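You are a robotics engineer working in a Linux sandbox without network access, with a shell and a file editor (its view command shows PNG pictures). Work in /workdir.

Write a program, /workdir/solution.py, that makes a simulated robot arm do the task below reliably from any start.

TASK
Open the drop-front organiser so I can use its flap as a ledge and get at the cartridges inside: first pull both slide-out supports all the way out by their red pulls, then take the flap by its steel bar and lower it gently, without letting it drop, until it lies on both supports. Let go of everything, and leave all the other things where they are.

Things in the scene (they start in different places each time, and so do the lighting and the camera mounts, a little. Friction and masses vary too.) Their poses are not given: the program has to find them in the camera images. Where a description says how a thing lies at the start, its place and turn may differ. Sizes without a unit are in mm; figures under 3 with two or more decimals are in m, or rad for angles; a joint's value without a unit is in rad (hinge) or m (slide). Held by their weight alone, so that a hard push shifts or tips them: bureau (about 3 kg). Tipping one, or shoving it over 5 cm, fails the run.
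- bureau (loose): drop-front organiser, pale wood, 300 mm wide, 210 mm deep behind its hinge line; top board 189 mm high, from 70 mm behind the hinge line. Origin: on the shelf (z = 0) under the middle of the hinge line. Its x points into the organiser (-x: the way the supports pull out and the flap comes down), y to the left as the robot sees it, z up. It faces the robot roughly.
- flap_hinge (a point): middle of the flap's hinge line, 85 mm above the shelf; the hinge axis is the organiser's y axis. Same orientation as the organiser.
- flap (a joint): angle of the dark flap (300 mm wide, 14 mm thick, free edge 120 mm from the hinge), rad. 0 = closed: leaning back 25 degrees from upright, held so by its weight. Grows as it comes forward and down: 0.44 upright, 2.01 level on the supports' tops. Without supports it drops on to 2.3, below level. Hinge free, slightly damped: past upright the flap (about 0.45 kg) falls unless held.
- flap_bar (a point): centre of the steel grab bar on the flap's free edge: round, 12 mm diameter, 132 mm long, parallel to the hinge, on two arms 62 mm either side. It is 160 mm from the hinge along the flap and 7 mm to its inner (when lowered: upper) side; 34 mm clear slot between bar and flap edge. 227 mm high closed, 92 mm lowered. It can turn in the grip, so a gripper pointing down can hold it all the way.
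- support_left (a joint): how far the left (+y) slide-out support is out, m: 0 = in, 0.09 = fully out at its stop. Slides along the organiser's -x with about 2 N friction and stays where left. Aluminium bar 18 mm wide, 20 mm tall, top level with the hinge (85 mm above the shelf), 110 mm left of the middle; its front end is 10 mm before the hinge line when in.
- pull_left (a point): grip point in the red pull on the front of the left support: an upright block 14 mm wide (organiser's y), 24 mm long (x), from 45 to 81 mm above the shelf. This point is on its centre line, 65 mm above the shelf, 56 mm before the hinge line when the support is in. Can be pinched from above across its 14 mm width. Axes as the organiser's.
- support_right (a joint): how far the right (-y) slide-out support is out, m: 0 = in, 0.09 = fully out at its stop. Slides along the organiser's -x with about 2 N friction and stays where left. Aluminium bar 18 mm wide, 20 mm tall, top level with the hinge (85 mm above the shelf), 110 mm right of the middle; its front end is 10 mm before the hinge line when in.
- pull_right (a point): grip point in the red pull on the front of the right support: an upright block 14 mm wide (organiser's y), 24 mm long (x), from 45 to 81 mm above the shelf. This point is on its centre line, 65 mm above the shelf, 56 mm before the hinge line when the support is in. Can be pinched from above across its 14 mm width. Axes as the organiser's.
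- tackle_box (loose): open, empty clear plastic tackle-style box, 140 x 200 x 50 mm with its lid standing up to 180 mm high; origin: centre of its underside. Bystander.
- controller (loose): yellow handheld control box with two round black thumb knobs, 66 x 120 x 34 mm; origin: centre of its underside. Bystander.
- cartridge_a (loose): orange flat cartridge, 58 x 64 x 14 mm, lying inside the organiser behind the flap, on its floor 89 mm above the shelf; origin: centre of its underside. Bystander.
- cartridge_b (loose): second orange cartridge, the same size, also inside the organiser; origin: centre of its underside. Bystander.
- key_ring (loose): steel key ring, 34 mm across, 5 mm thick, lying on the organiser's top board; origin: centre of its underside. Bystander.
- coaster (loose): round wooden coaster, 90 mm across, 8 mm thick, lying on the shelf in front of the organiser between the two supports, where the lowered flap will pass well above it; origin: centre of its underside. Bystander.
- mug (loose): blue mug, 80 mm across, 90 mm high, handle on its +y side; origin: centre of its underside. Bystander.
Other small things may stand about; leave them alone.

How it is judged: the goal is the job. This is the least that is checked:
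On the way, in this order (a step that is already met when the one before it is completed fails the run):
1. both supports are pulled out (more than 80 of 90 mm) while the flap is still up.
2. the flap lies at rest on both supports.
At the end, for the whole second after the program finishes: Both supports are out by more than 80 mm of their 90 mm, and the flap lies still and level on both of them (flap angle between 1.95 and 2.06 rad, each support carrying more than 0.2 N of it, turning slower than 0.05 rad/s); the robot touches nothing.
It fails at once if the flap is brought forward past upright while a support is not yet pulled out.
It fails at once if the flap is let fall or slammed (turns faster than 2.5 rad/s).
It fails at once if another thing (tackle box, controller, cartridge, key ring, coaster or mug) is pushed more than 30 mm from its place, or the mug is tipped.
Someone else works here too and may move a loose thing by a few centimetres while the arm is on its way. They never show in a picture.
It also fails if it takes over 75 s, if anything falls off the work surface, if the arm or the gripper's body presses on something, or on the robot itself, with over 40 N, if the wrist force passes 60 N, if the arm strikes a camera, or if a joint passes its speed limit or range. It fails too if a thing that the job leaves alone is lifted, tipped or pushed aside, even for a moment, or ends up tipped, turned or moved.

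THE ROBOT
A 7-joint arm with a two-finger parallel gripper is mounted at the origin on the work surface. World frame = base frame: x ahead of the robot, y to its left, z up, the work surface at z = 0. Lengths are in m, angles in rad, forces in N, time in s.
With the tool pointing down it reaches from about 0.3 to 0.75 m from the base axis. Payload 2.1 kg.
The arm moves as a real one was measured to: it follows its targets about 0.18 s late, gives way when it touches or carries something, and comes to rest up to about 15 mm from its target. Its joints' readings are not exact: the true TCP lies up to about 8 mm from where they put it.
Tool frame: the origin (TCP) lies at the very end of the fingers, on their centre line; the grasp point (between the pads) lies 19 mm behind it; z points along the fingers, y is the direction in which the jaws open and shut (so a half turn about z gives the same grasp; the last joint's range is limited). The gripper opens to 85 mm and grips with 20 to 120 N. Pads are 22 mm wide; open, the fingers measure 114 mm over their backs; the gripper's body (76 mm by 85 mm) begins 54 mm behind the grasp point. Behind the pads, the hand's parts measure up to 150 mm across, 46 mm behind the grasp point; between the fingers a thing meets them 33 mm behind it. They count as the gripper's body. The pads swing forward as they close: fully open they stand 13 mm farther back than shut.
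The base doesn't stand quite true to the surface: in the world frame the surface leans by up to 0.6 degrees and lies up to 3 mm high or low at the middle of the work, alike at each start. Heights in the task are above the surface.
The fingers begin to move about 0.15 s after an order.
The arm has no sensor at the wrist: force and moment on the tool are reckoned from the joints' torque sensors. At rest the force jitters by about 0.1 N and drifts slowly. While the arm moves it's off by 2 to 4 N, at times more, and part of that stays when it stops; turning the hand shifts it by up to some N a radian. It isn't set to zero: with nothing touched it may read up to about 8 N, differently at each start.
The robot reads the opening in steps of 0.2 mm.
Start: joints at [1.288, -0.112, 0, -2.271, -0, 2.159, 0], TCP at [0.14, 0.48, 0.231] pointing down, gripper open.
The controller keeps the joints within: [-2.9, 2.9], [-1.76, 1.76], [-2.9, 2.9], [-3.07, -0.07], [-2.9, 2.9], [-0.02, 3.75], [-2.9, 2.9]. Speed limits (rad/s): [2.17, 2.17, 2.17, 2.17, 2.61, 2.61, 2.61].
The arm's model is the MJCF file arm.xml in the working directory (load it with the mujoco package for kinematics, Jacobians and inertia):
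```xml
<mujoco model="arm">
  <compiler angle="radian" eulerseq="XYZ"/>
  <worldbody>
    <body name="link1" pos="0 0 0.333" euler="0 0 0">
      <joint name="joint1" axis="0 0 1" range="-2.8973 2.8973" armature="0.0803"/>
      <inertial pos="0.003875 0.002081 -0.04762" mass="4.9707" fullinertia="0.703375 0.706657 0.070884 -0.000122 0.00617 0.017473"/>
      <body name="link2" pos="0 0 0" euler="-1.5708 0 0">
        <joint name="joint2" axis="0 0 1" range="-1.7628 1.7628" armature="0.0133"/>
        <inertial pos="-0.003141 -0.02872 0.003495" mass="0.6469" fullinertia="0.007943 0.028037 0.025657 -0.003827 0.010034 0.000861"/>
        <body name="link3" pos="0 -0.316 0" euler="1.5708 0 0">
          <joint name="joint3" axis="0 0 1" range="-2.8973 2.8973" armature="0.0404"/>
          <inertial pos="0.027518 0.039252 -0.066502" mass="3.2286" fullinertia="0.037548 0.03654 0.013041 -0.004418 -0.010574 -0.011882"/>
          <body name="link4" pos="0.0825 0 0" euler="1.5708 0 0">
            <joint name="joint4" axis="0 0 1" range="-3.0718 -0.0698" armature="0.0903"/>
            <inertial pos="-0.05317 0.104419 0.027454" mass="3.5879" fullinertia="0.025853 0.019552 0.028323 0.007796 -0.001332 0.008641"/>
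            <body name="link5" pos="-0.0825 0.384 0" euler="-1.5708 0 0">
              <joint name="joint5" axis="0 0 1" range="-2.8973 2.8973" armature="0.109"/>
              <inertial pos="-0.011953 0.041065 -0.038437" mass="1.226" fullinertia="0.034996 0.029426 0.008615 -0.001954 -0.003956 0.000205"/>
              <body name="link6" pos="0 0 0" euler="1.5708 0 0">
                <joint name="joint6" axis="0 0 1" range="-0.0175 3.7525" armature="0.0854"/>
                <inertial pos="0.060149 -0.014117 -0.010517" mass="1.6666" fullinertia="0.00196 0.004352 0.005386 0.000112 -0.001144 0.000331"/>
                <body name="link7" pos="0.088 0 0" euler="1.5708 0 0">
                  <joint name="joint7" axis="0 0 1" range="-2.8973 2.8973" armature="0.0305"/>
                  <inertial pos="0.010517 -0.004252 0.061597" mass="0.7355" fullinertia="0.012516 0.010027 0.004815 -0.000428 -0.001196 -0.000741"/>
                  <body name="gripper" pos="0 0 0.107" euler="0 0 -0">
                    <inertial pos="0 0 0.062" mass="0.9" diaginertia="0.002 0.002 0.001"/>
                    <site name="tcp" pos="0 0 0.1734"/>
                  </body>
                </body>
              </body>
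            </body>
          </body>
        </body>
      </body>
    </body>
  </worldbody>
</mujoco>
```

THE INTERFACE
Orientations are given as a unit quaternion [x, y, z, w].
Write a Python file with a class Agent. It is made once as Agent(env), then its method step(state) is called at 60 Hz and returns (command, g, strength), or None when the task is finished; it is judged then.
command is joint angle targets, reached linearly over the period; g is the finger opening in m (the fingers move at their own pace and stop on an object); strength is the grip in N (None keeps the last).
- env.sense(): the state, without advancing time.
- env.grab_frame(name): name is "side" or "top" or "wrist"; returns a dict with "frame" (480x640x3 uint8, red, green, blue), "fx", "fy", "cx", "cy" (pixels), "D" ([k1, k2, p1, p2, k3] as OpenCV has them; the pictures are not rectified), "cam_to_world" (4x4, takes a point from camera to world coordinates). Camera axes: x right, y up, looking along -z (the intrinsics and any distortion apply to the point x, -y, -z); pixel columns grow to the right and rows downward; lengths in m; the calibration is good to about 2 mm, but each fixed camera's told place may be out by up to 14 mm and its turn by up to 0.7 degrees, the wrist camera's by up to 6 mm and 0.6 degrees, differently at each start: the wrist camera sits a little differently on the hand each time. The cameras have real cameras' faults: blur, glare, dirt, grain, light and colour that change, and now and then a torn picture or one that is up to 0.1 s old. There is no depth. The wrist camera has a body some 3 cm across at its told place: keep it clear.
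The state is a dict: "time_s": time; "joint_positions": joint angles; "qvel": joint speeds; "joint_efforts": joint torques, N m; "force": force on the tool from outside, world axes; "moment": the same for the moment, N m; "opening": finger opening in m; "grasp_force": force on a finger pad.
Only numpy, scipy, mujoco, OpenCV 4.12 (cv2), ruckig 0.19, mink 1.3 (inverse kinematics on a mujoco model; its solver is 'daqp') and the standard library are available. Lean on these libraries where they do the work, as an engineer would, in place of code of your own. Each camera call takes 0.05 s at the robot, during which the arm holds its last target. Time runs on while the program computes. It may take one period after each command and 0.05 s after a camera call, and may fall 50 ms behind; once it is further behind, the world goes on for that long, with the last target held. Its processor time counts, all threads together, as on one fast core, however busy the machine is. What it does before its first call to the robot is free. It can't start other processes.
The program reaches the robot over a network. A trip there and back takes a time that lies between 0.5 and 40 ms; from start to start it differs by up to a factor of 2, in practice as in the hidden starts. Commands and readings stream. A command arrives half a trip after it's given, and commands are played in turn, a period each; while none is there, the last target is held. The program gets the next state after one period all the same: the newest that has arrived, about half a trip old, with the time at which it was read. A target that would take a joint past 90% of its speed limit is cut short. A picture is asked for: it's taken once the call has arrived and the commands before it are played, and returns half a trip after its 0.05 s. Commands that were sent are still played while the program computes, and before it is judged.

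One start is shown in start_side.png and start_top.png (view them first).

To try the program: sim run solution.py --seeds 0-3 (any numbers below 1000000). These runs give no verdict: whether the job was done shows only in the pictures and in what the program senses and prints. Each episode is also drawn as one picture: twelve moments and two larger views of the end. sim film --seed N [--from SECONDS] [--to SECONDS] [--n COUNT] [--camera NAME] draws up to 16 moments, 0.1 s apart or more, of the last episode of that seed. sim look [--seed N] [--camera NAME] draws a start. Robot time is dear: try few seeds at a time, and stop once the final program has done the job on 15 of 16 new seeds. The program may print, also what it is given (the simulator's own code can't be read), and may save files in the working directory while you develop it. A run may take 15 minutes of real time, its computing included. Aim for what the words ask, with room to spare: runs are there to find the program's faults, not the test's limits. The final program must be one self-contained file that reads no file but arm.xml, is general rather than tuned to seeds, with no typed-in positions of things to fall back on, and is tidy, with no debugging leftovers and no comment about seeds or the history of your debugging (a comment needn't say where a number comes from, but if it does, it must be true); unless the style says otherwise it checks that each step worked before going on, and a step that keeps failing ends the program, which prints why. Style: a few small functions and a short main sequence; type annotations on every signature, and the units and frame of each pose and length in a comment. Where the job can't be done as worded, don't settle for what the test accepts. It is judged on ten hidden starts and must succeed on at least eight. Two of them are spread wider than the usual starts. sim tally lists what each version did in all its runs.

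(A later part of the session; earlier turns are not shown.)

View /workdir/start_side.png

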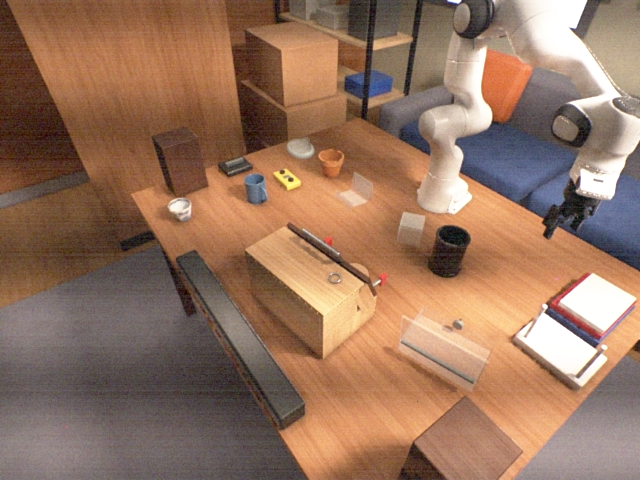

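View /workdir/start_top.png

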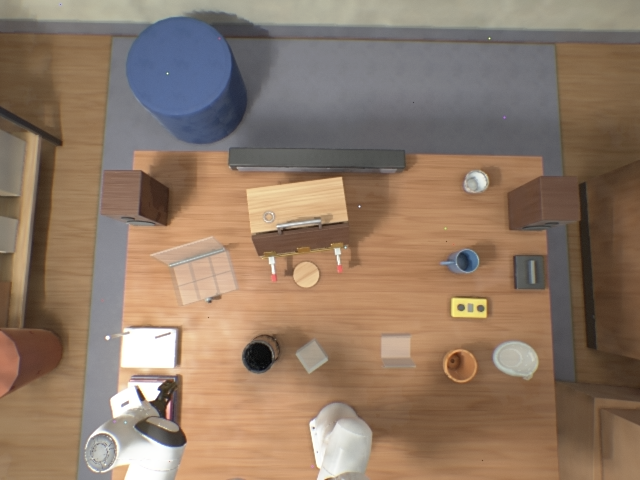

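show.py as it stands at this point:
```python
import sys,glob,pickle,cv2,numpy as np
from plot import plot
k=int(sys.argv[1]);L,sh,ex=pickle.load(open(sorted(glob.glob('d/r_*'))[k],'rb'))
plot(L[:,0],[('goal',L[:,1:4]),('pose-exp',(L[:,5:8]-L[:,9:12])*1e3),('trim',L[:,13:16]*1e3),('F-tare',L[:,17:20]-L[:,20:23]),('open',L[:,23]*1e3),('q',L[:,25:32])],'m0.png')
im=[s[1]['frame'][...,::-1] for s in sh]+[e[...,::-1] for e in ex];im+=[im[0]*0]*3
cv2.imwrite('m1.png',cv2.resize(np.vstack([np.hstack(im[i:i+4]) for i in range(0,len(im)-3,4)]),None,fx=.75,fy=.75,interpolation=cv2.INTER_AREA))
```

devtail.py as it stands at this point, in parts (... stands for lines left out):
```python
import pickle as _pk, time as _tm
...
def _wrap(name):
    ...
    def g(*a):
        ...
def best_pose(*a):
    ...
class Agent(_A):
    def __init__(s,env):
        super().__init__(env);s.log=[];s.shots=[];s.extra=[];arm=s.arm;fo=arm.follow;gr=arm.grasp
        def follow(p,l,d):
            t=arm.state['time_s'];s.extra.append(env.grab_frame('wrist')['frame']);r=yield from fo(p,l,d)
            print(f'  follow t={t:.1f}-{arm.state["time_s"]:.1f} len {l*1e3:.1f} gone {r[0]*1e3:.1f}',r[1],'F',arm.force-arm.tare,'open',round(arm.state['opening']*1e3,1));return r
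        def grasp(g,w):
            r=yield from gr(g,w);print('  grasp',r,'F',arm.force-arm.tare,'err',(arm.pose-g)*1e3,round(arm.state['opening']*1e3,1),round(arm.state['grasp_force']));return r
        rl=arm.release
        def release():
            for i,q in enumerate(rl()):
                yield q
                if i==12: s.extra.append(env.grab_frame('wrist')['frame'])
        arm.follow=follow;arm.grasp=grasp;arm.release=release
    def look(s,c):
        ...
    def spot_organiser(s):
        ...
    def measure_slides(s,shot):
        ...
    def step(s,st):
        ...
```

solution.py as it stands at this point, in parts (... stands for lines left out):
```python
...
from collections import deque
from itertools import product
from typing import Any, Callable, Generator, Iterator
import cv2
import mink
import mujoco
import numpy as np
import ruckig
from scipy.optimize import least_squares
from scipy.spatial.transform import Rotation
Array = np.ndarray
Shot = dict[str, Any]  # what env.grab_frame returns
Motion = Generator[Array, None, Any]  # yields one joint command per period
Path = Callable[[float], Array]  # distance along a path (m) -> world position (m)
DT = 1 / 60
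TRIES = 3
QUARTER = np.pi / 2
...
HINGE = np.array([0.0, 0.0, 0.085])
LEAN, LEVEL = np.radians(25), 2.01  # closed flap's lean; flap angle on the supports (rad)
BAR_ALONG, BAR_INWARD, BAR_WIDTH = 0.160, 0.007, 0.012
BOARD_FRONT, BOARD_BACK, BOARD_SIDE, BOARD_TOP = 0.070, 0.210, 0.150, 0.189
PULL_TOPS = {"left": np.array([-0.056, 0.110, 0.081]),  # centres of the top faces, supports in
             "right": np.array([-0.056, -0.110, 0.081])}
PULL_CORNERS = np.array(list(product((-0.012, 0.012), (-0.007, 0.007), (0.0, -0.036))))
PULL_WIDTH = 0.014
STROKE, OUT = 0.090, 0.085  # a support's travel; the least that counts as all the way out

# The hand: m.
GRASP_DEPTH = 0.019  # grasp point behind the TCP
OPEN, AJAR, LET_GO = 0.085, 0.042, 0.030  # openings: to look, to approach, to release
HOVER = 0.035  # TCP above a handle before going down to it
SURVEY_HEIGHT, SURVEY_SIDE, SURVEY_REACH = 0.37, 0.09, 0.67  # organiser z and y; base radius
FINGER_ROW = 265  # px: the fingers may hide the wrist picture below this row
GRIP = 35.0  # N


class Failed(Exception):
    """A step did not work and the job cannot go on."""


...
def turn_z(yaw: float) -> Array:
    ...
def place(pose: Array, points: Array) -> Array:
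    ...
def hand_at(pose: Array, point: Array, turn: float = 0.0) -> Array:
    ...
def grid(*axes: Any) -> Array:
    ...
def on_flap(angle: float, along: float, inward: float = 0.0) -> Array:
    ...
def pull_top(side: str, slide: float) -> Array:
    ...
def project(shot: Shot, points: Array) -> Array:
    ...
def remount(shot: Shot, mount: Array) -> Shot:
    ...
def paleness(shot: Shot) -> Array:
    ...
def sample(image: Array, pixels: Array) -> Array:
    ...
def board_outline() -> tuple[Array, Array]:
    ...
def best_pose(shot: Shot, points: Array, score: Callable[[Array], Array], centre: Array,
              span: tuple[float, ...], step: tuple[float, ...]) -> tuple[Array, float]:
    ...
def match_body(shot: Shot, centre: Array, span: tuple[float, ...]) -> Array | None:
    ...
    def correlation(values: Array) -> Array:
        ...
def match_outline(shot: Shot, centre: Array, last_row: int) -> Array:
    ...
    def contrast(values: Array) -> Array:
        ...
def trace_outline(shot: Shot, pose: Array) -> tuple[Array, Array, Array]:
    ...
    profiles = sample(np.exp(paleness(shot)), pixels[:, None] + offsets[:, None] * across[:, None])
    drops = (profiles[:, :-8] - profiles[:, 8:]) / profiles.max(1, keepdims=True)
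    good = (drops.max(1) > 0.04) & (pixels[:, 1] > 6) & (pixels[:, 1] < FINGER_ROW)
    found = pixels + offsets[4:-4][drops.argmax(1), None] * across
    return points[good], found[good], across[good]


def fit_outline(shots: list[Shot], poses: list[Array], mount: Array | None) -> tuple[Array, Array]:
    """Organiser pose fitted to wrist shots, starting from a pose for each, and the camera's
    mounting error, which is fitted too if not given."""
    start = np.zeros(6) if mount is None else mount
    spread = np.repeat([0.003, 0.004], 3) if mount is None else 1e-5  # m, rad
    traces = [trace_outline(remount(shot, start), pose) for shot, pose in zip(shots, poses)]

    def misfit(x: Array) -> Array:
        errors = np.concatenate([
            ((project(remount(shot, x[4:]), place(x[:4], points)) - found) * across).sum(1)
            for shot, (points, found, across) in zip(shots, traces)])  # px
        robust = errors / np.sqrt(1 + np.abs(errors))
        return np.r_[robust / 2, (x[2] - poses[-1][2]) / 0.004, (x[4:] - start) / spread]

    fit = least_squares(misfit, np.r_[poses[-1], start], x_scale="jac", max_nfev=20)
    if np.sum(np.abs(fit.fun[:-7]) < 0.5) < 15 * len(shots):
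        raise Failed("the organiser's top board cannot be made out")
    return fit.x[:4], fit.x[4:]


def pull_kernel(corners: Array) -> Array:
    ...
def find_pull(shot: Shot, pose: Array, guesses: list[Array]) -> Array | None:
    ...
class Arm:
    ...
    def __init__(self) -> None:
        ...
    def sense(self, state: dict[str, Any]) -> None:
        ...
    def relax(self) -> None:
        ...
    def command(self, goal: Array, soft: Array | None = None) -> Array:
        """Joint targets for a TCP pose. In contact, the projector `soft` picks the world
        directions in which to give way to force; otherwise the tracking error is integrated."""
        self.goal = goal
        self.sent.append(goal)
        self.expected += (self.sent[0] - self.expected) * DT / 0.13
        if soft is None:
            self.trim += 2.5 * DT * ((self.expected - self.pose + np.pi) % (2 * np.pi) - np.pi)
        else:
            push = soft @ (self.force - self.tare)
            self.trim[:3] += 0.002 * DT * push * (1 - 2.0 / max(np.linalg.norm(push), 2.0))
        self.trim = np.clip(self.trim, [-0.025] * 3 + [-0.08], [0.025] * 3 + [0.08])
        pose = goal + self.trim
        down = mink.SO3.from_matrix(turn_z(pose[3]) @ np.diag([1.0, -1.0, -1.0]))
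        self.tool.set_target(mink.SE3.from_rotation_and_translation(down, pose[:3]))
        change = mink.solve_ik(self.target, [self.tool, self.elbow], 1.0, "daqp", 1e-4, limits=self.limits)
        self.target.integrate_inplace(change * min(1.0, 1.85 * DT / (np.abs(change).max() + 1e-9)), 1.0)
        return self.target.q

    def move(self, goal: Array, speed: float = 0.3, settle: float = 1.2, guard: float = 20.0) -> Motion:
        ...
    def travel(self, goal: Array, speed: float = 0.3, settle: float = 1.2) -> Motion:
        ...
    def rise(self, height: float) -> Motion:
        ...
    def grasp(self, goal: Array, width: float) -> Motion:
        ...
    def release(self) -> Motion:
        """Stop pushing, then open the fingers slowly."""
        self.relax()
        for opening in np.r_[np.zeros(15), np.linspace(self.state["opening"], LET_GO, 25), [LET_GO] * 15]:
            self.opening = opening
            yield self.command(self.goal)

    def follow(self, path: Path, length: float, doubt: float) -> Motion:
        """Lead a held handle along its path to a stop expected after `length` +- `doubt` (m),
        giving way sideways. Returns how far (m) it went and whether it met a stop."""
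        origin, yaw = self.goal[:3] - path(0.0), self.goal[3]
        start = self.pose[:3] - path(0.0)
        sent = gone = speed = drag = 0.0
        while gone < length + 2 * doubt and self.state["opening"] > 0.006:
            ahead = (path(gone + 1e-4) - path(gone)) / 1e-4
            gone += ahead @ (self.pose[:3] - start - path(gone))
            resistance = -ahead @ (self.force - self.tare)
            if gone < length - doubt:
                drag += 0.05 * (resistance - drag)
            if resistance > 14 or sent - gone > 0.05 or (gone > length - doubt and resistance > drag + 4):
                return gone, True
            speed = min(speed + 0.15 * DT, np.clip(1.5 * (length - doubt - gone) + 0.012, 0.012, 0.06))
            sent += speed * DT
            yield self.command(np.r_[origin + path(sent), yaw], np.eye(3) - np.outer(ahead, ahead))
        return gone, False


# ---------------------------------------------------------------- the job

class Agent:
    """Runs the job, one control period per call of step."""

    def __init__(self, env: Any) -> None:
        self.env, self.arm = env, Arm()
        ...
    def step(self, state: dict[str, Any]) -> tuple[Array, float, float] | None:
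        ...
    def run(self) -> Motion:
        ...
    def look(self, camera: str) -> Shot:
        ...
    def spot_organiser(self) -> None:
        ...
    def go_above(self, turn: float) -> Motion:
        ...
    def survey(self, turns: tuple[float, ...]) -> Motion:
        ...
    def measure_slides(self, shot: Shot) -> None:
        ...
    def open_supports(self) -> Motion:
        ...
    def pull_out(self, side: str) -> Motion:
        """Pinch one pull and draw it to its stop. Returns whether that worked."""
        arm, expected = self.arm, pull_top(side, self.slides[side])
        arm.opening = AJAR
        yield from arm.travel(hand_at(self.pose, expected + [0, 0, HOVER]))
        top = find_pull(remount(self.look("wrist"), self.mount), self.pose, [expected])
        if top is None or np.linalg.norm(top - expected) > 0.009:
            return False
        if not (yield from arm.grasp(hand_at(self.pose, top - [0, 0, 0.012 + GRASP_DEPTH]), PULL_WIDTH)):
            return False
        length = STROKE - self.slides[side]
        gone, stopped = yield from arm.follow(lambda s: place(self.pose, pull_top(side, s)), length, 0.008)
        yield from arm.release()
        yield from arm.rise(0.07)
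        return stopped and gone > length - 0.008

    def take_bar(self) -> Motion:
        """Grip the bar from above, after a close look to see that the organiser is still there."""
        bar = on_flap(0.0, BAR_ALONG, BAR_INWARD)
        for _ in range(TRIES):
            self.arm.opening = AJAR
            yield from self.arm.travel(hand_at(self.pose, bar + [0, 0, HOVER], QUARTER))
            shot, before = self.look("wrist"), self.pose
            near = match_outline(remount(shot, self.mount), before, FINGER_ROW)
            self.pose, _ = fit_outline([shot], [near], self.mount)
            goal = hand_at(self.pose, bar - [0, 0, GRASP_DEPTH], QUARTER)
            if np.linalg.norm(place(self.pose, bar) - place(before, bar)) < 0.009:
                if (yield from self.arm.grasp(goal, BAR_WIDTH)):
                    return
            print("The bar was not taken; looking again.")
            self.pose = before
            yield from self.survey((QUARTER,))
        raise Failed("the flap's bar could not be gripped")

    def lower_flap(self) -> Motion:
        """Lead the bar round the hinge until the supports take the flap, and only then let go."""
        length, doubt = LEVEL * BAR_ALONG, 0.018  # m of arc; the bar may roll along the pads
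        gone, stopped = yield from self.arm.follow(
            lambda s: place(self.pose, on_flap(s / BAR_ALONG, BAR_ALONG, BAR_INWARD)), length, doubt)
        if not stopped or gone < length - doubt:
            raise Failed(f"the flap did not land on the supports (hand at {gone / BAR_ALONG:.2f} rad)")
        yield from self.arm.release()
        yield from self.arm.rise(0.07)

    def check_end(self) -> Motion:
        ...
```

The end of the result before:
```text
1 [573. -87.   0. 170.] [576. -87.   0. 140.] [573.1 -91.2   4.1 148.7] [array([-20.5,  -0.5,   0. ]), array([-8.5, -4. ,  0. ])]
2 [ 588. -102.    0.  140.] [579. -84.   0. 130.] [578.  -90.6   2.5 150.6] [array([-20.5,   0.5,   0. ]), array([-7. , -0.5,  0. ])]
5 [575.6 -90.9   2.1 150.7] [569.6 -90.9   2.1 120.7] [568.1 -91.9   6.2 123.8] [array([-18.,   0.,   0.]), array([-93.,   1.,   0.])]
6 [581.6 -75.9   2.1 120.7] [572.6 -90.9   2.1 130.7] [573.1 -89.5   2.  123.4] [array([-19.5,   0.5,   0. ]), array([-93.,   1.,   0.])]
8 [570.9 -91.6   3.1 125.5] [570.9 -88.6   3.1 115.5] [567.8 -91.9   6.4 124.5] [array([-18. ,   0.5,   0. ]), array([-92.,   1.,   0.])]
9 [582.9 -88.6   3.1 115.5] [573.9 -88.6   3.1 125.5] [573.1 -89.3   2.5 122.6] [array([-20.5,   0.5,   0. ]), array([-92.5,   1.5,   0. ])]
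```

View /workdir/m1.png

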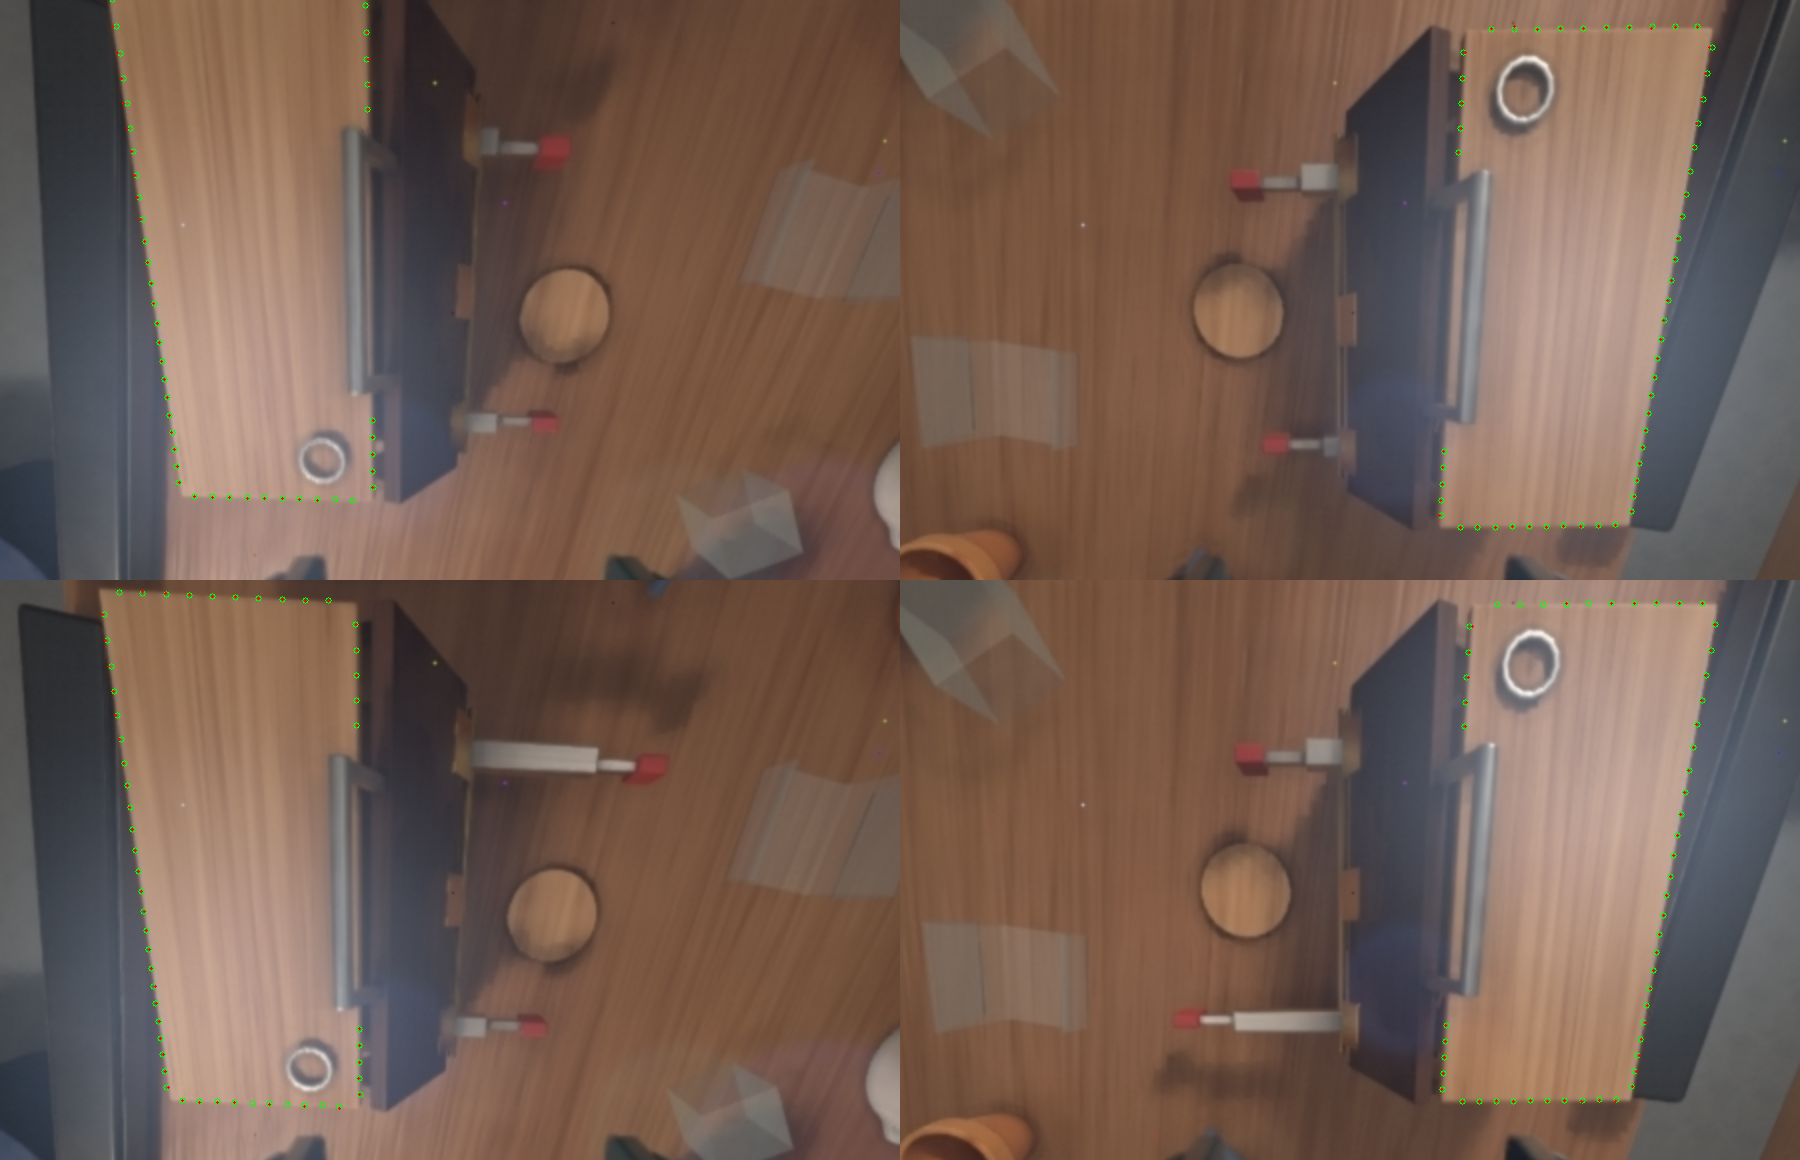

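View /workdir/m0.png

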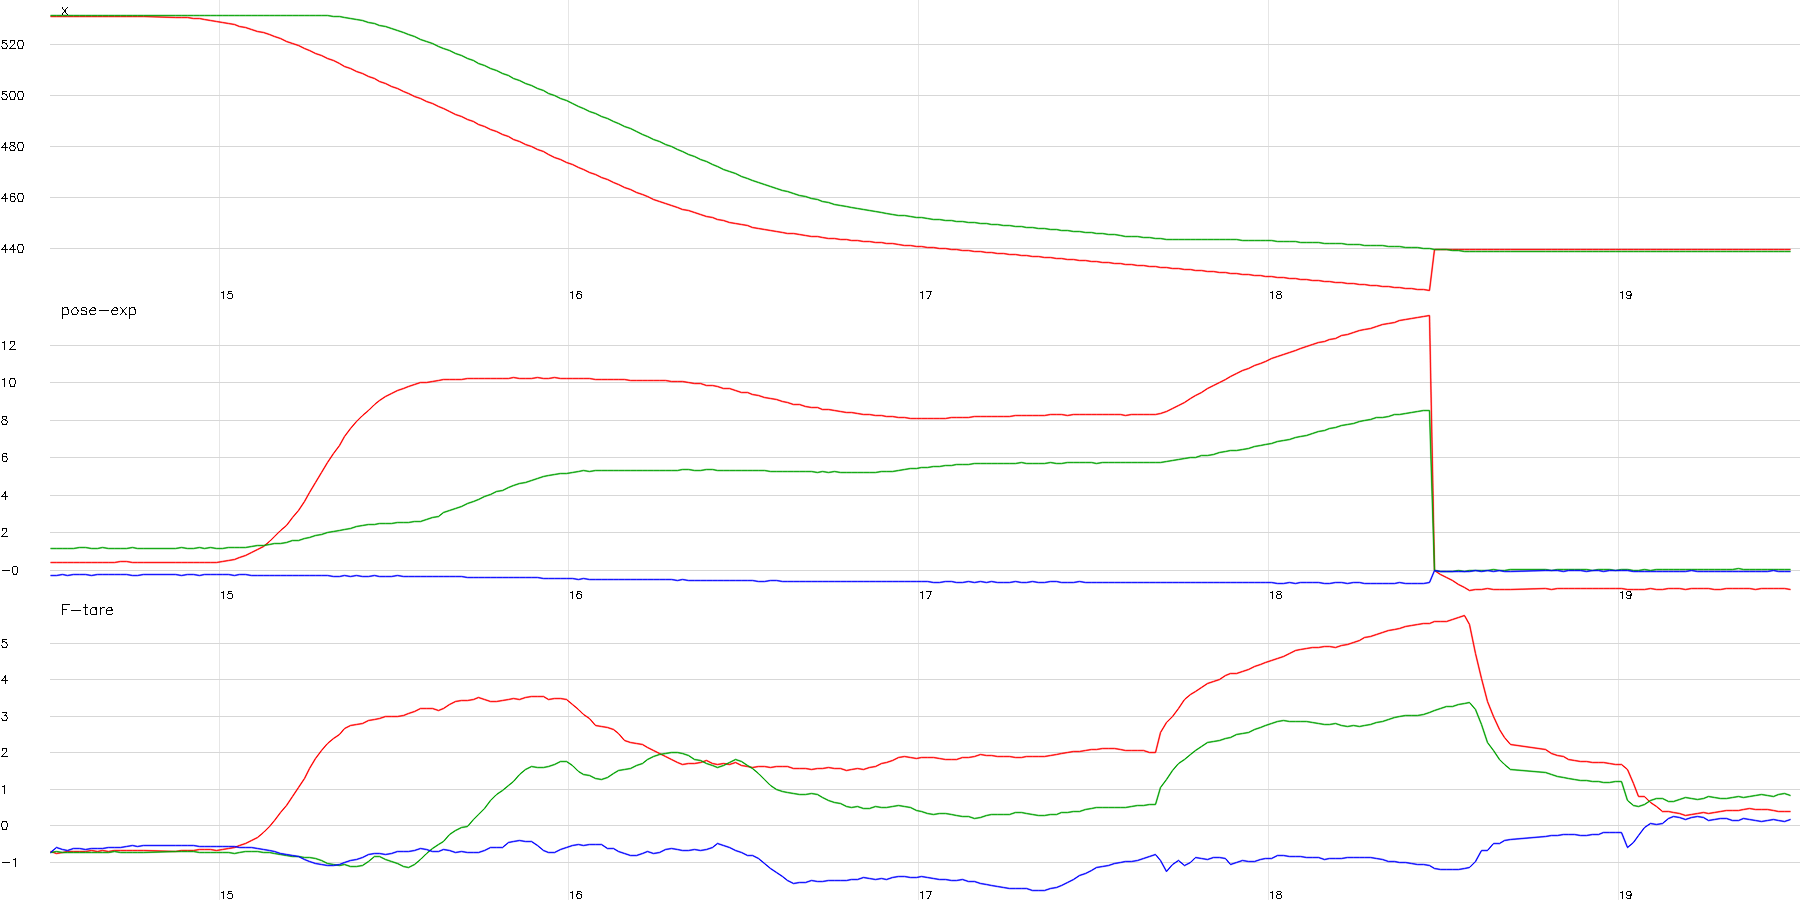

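```bash
cd /workdir; python - <<'E'
s=open('solution.py').read()
def R(a,b):
    global s
    assert s.count(a)==1,a
    s=s.replace(a,b)
R("""            self.trim += 2.5 * DT * ((self.expected - self.pose + np.pi) % (2 * np.pi) - np.pi)
""","""            rate = 2.5 / (1 + (np.linalg.norm((goal - self.expected)[:3]) / 0.02) ** 2)  # less when fast
            self.trim += rate * DT * ((self.expected - self.pose + np.pi) % (2 * np.pi) - np.pi)
""")
R("0.002 * DT * push * (1 - 2.0 / max(np.linalg.norm(push), 2.0))","0.003 * DT * push * (1 - 1.5 / max(np.linalg.norm(push), 1.5))")
a=s.index("    def follow(");b=s.index("# ---------------------------------------------------------------- the job")
s=s[:a]+'''    def follow(self, path: Path, length: float, doubt: float, press: float) -> Motion:
        """Lead a held handle along its path to a stop expected after `length` +- `doubt` (m),
        giving way sideways. At the stop the arm falls behind by a further `press` (m) while
        the force rises. Returns how far (m) it went and whether it met a stop."""
        origin, start, yaw = self.goal[:3] - path(0.0), self.pose[:3] - path(0.0), self.goal[3]
        sent = gone = speed = 0.0
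        least = np.full(2, np.inf)
        while gone < length + doubt + 0.005 and self.state["opening"] > 0.006:
            ahead = (path(gone + 1e-4) - path(gone)) / 1e-4
            gone += ahead @ (self.pose[:3] - start - path(gone))
            load = np.array([ahead @ (self.expected - self.pose)[:3], ahead @ (self.tare - self.force)])
            if gone > length - doubt:
                least = np.minimum(least, load)
            if np.all(load - least > [press, 500 * press]) or np.any(load > [0.035, 12.0]):
                return gone, True
            speed = min(speed + 0.15 * DT, np.clip(1.3 * (length - doubt - gone) + 0.012, 0.012, 0.06))
            sent += speed * DT
            yield self.command(np.r_[origin + path(sent), yaw], np.eye(3) - np.outer(ahead, ahead))
        return gone, False


'''+s[b:]
R("""        length = STROKE - self.slides[side]
        gone, stopped = yield from arm.follow(lambda s: place(self.pose, pull_top(side, s)), length, 0.008)
""","""        length, doubt = STROKE - self.slides[side], 0.008
        gone, stopped = yield from arm.follow(
            lambda s: place(self.pose, pull_top(side, s)), length, doubt, press=0.002)
""")
R("gone > length - 0.008","gone > length - doubt")
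R("BAR_INWARD)), length, doubt)","BAR_INWARD)),\n            length, doubt, press=0.006)")
R("np.linalg.norm(top - expected) > 0.009","np.linalg.norm(top - expected) > MOVED")
R("place(before, bar)) < 0.009","place(before, bar)) < MOVED")
R("GRIP = 35.0  # N","MOVED = 0.016  # a close look this far from the survey means that the organiser was moved\nGRIP = 35.0  # N")
open('solution.py','w').write(s)
E
sed -i 's/def follow(p,l,d)/def follow(p,l,d,press)/; s/fo(p,l,d)/fo(p,l,d,press)/' devtail.py
cat solution.py devtail.py > dev.py; sim run dev.py --seeds 9; python show.py -1
```

View /workdir/m0.png

View /workdir/m1.png

```text
seed 9: ran (51.73 s, 0.33 s of it while the program computed)
  peaks (forces smoothed over 0.04 s; joint_speed as a share of its limit): {'wrist_N': 10.64, 'joint_speed': 0.68}
  printed:
      top [585. -72.   0. 170.]
      fit [575.6 -90.9   2.2 151.9] [-1.9  0.6 -1.1  0.3 -0.3  0. ] from [579. -84.   0. 130.]
      slides {'left': 19.0, 'right': 7.0} 7.8
      pull [1.5 5.5 0. ]
      grasp True F [-1.4 -0.1 -0.7] err [0.7 1.4 0.6 9.7] 13.5 35
      follow t=14.3-17.6 len 83.0 gone 86.4 True F [ 4.   2.2 -0.4] open 13.5
      pull [-2.5  7.   0. ]
      grasp True F [-0.1  0.1 -0.8] err [ 0.6  2.  -1.6  1.9] 13.5 35
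      follow t=25.9-28.4 len 71.0 gone 69.9 True F [ 3.9 -0.3 -1.3] open 13.5
      fit [573.5 -93.    5.5 144.7] [-1.9  0.6 -1.1  0.3 -0.3  0. ] from [575.6 -90.9   2.2 141.9]
      slides {'left': 87.5, 'right': 92.0} 32.7
      fit [571.8 -87.3   5.4 150.8] [-1.9  0.6 -1.1  0.3 -0.3  0. ] from [570.5 -87.    5.5 154.7]
      grasp True F [ 0.6  0.3 -1.2] err [ 0.2  0.  -0.8  5.5] 10.8 34
      follow t=38.0-46.0 len 321.6 gone 324.9 True F [-1.7 -0.7  7.9] open 10.6
      fit [573.8 -93.    6.1 145.4] [-1.9  0.6 -1.1  0.3 -0.3  0. ] from [574.8 -93.3   5.4 140.8]
      slides {'left': 87.5, 'right': 93.5} 50.1
    Done: the flap lies on both supports.
      scores [0.93, 0.59, 0.84, 0.82, 0.95, 0.86, 0.88, 0.83, 0.97, 0.85]
seed 9 drawn, picture: /workdir/pics/film_6_9.png
1 run
```

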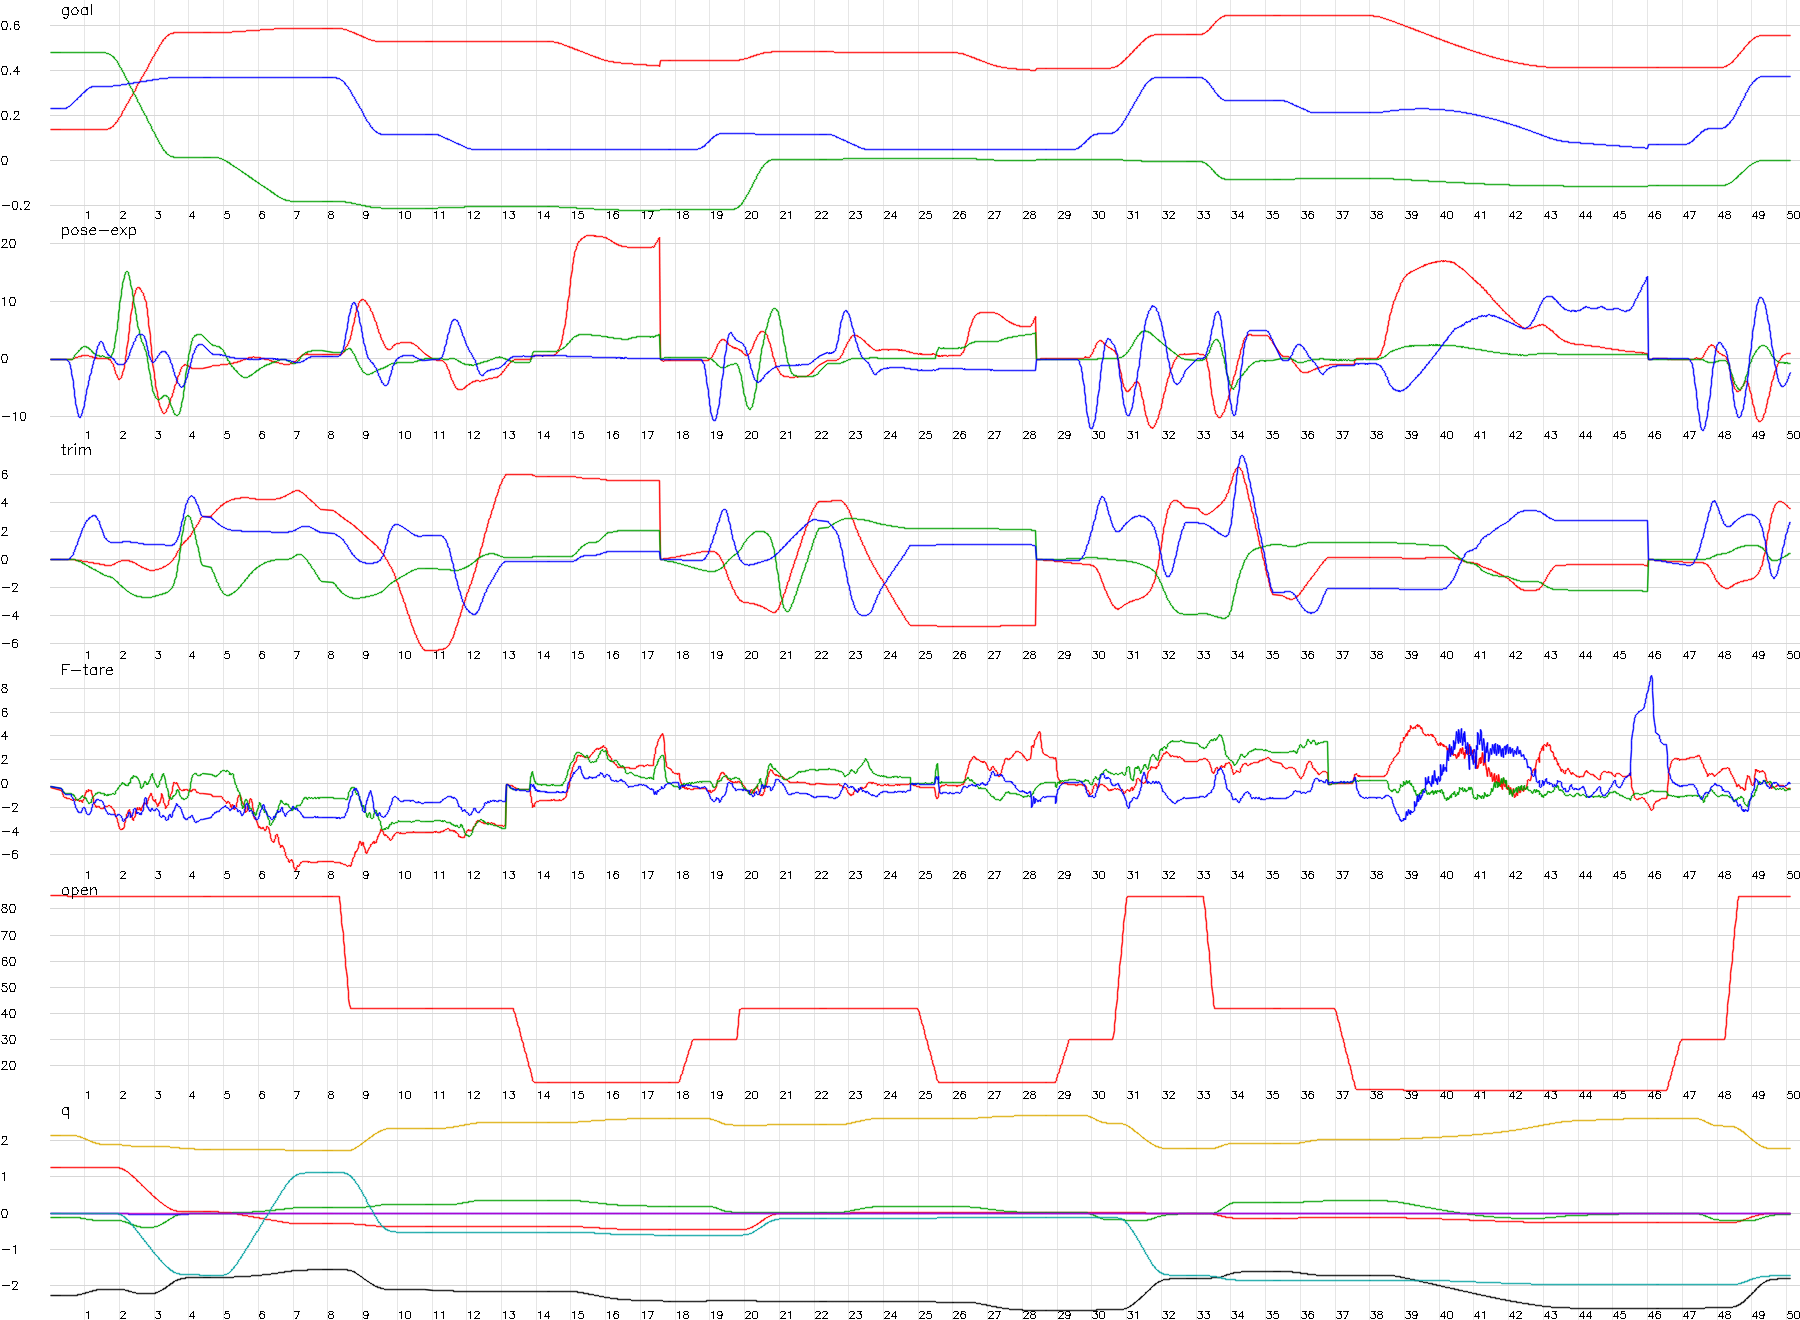

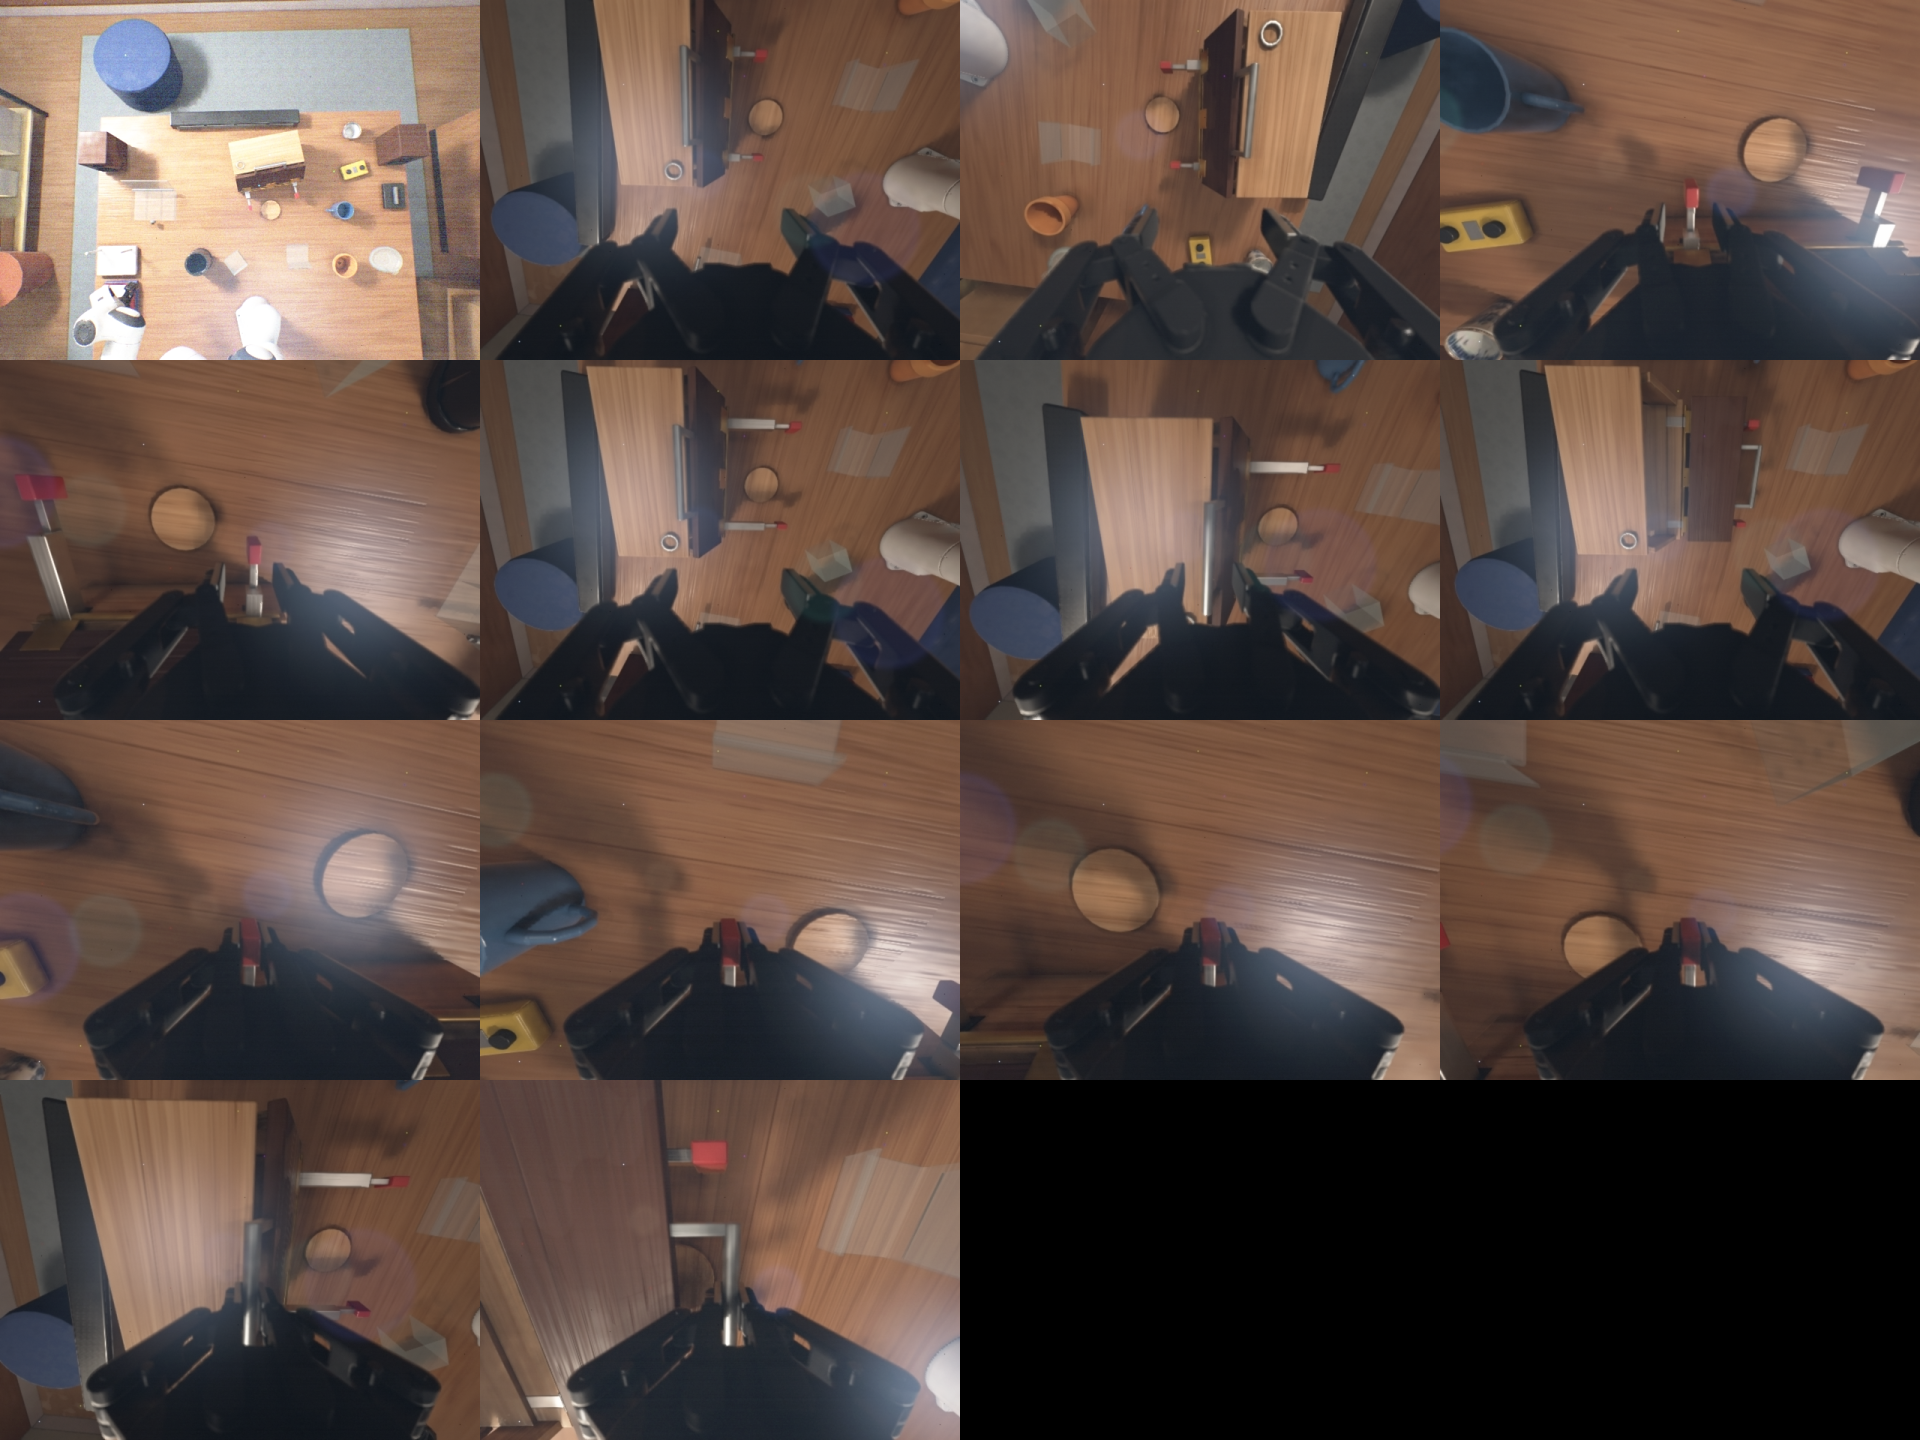

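```bash
cd /workdir; sim film --seed 9 --from 37 --to 49 --n 16 --camera side; python - <<'E'
s=open('solution.py').read()
def R(a,b):
    global s
    assert s.count(a)==1,a
    s=s.replace(a,b)
R('''def fit_outline(shots: list[Shot], poses: list[Array], mount: Array | None) -> tuple[Array, Array]:
    """Organiser pose fitted to wrist shots, starting from a pose for each, and the camera's
    mounting error, which is fitted too if not given."""
    start = np.zeros(6) if mount is None else mount
    spread = np.repeat([0.003, 0.004], 3) if mount is None else 1e-5  # m, rad
    traces = [trace_outline(remount(shot, start), pose) for shot, pose in zip(shots, poses)]
''','''def fit_outline(shots: list[Shot], poses: list[Array], shift: float = 1e-5,
                turn: float = 1e-5) -> tuple[Array, Array]:
    """Organiser pose fitted to wrist shots, starting from a pose for each, and the camera's
    error (see remount), thought to be about `shift` (m) and `turn` (rad) in size."""
    traces = [trace_outline(shot, pose) for shot, pose in zip(shots, poses)]
''')
R("(x[4:] - start) / spread]","x[4:7] / shift, x[7:] / turn]")
R("np.r_[poses[-1], start]","np.r_[poses[-1], np.zeros(6)]")
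open('s2.py','w').write(s)
E
cat > t4.py <<'E'
import sys,glob,pickle
from s2 import *
np.set_printoptions(precision=1,suppress=True,linewidth=190)
for k,idx in ((0,(1,2,5,6,8,9)),(1,(1,2,5,7))):
  L,sh,ex=pickle.load(open(sorted(glob.glob('d/r_*'))[k],'rb'))
  for i in idx:
    t,s,pose,m=sh[i];s=remount(s,sh[-1][3]);p=match_outline(s,pose,265)
    for turn in (1e-5,.02,.05):
        f,e=fit_outline([s],[p],turn=turn);s2=remount(s,e)
        print(i,turn,f*1e3,e[3:]*1e3,[ (find_pull(s2,f,[pull_top(k,x) for x in (0,.03,.06,.09)])-PULL_TOPS[k])[:2]*1e3 for k in PULL_TOPS])
E
python t4.py; ls -t pics | head -1
```

```text
picture: /workdir/pics/part_0_9.png
1 1e-05 [574.7 -90.1   4.1 149.7] [-0. -0. -0.] [array([-20.5,  -0.5]), array([-8.5, -3.5])]
1 0.02 [569.9 -86.2   2.4 145.4] [-10.5 -11.1  -3.3] [array([-23.,   0.]), array([-9.5, -4.5])]
1 0.05 [566.4 -82.1   0.8 141.6] [-21.1 -19.2  -5.7] [array([-25.,   0.]), array([-10.,  -5.])]
2 1e-05 [576.4 -91.7   1.8 152. ] [0. 0. 0.] [array([-20. ,   0.5]), array([-7.5, -0.5])]
2 0.02 [575.2 -88.1   1.9 148.4] [8.4 1.4 0.4] [array([-20.5,   0.5]), array([-7. , -0.5])]
2 0.05 [574.  -84.6   1.9 144.9] [16.3  3.3  0.8] [array([-21. ,   0.5]), array([-6.5, -1. ])]
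5 1e-05 [570.  -91.1   5.4 124.2] [-0. -0. -0.] [array([-19. ,   0.5]), array([-93.5,   1. ])]
5 0.02 [566.9 -87.8   4.  121.2] [-8.8 -7.6 -2.3] [array([-21.,   1.]), array([-95. ,   0.5])]
5 0.05 [565.6 -85.2   3.4 119.2] [-15.3 -10.3  -3.2] [array([-22. ,   1.5]), array([-95.,   0.])]
6 1e-05 [571.1 -90.2   2.2 122.9] [ 0. -0. -0.] [array([-19.,   0.]), array([-92.5,   0.5])]
6 0.02 [571.5 -86.5   3.  119.2] [ 7.9 -2.4 -0.8] [array([-19. ,  -0.5]), array([-91. ,   0.5])]
6 0.05 [571.1 -83.2   3.4 115.6] [15.2 -2.7 -1. ] [array([-19.,  -1.]), array([-90.,   0.])]
8 1e-05 [569.7 -90.6   5.7 124.5] [-0. -0. -0.] [array([-19. ,   0.5]), array([-92.5,   0.5])]
8 0.02 [567.5 -86.3   4.8 121. ] [-10.4  -4.7  -1.5] [array([-20.5,   1. ]), array([-93.,   0.])]
8 0.05 [567.  -82.3   4.5 117.3] [-19.6  -4.8  -1.6] [array([-21. ,   0.5]), array([-92.5,  -0.5])]
9 1e-05 [570.8 -90.8   2.8 123.3] [ 0. -0. -0.] [array([-18. ,   0.5]), array([-91.5,   2. ])]
9 0.02 [571.8 -87.4   3.8 119.9] [ 7.  -4.  -1.3] [array([-18. ,  -0.5]), array([-90.,   2.])]
9 0.05 [571.8 -84.2   4.3 116.6] [13.9 -5.3 -1.7] [array([-18.,  -1.]), array([-89. ,   1.5])]
1 1e-05 [575.1 -91.3   3.  152.6] [-0. -0. -0.] [array([-20.,   0.]), array([-9. , -3.5])]
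1 0.02 [571.4 -88.3   1.7 148.5] [-8.  -8.4 -2.5] [array([-22.,   0.]), array([-9.5, -4.5])]
1 0.05 [568.9 -85.2   0.5 145.4] [-15.8 -13.9  -4.2] [array([-23.5,   0.5]), array([-10.,  -5.])]
2 1e-05 [575.5 -90.7   1.4 150.6] [ 0. -0. -0.] [array([-19.5,   0.5]), array([-7.,  0.])]
2 0.02 [575.5 -87.6   1.9 147.5] [ 6.7 -1.5 -0.5] [array([-19.5,   0.5]), array([-6.,  0.])]
2 0.05 [575.  -84.7   2.2 144.5] [13.  -1.5 -0.6] [array([-20.,   0.]), array([-5.5, -0.5])]
5 1e-05 [573.5 -93.    5.5 144.7] [-0. -0. -0.] [array([-87.5,   1. ]), array([-92.,   1.])]
5 0.02 [571.2 -88.4   4.4 140.8] [-11.5  -5.   -1.6] [array([-89.5,   1. ]), array([-92. ,   0.5])]
5 0.05 [570.7 -84.    4.1 136.8] [-21.4  -4.7  -1.6] [array([-90.5,   0.5]), array([-91.5,   0. ])]
7 1e-05 [573.8 -93.    6.1 145.4] [-0. -0. -0.] [array([-87.5,   0.5]), array([-93.5,   1. ])]
7 0.02 [571.7 -87.5   5.1 140.6] [-13.1  -3.7  -1.2] [array([-89.5,   0.5]), array([-93.5,   0. ])]
7 0.05 [571.5 -81.7   5.  135.4] [-25.8  -2.1  -0.9] [array([-90.5,   0. ]), array([-92. ,  -0.5])]
part_0_9.png
```

View /workdir/pics/part_0_9.png

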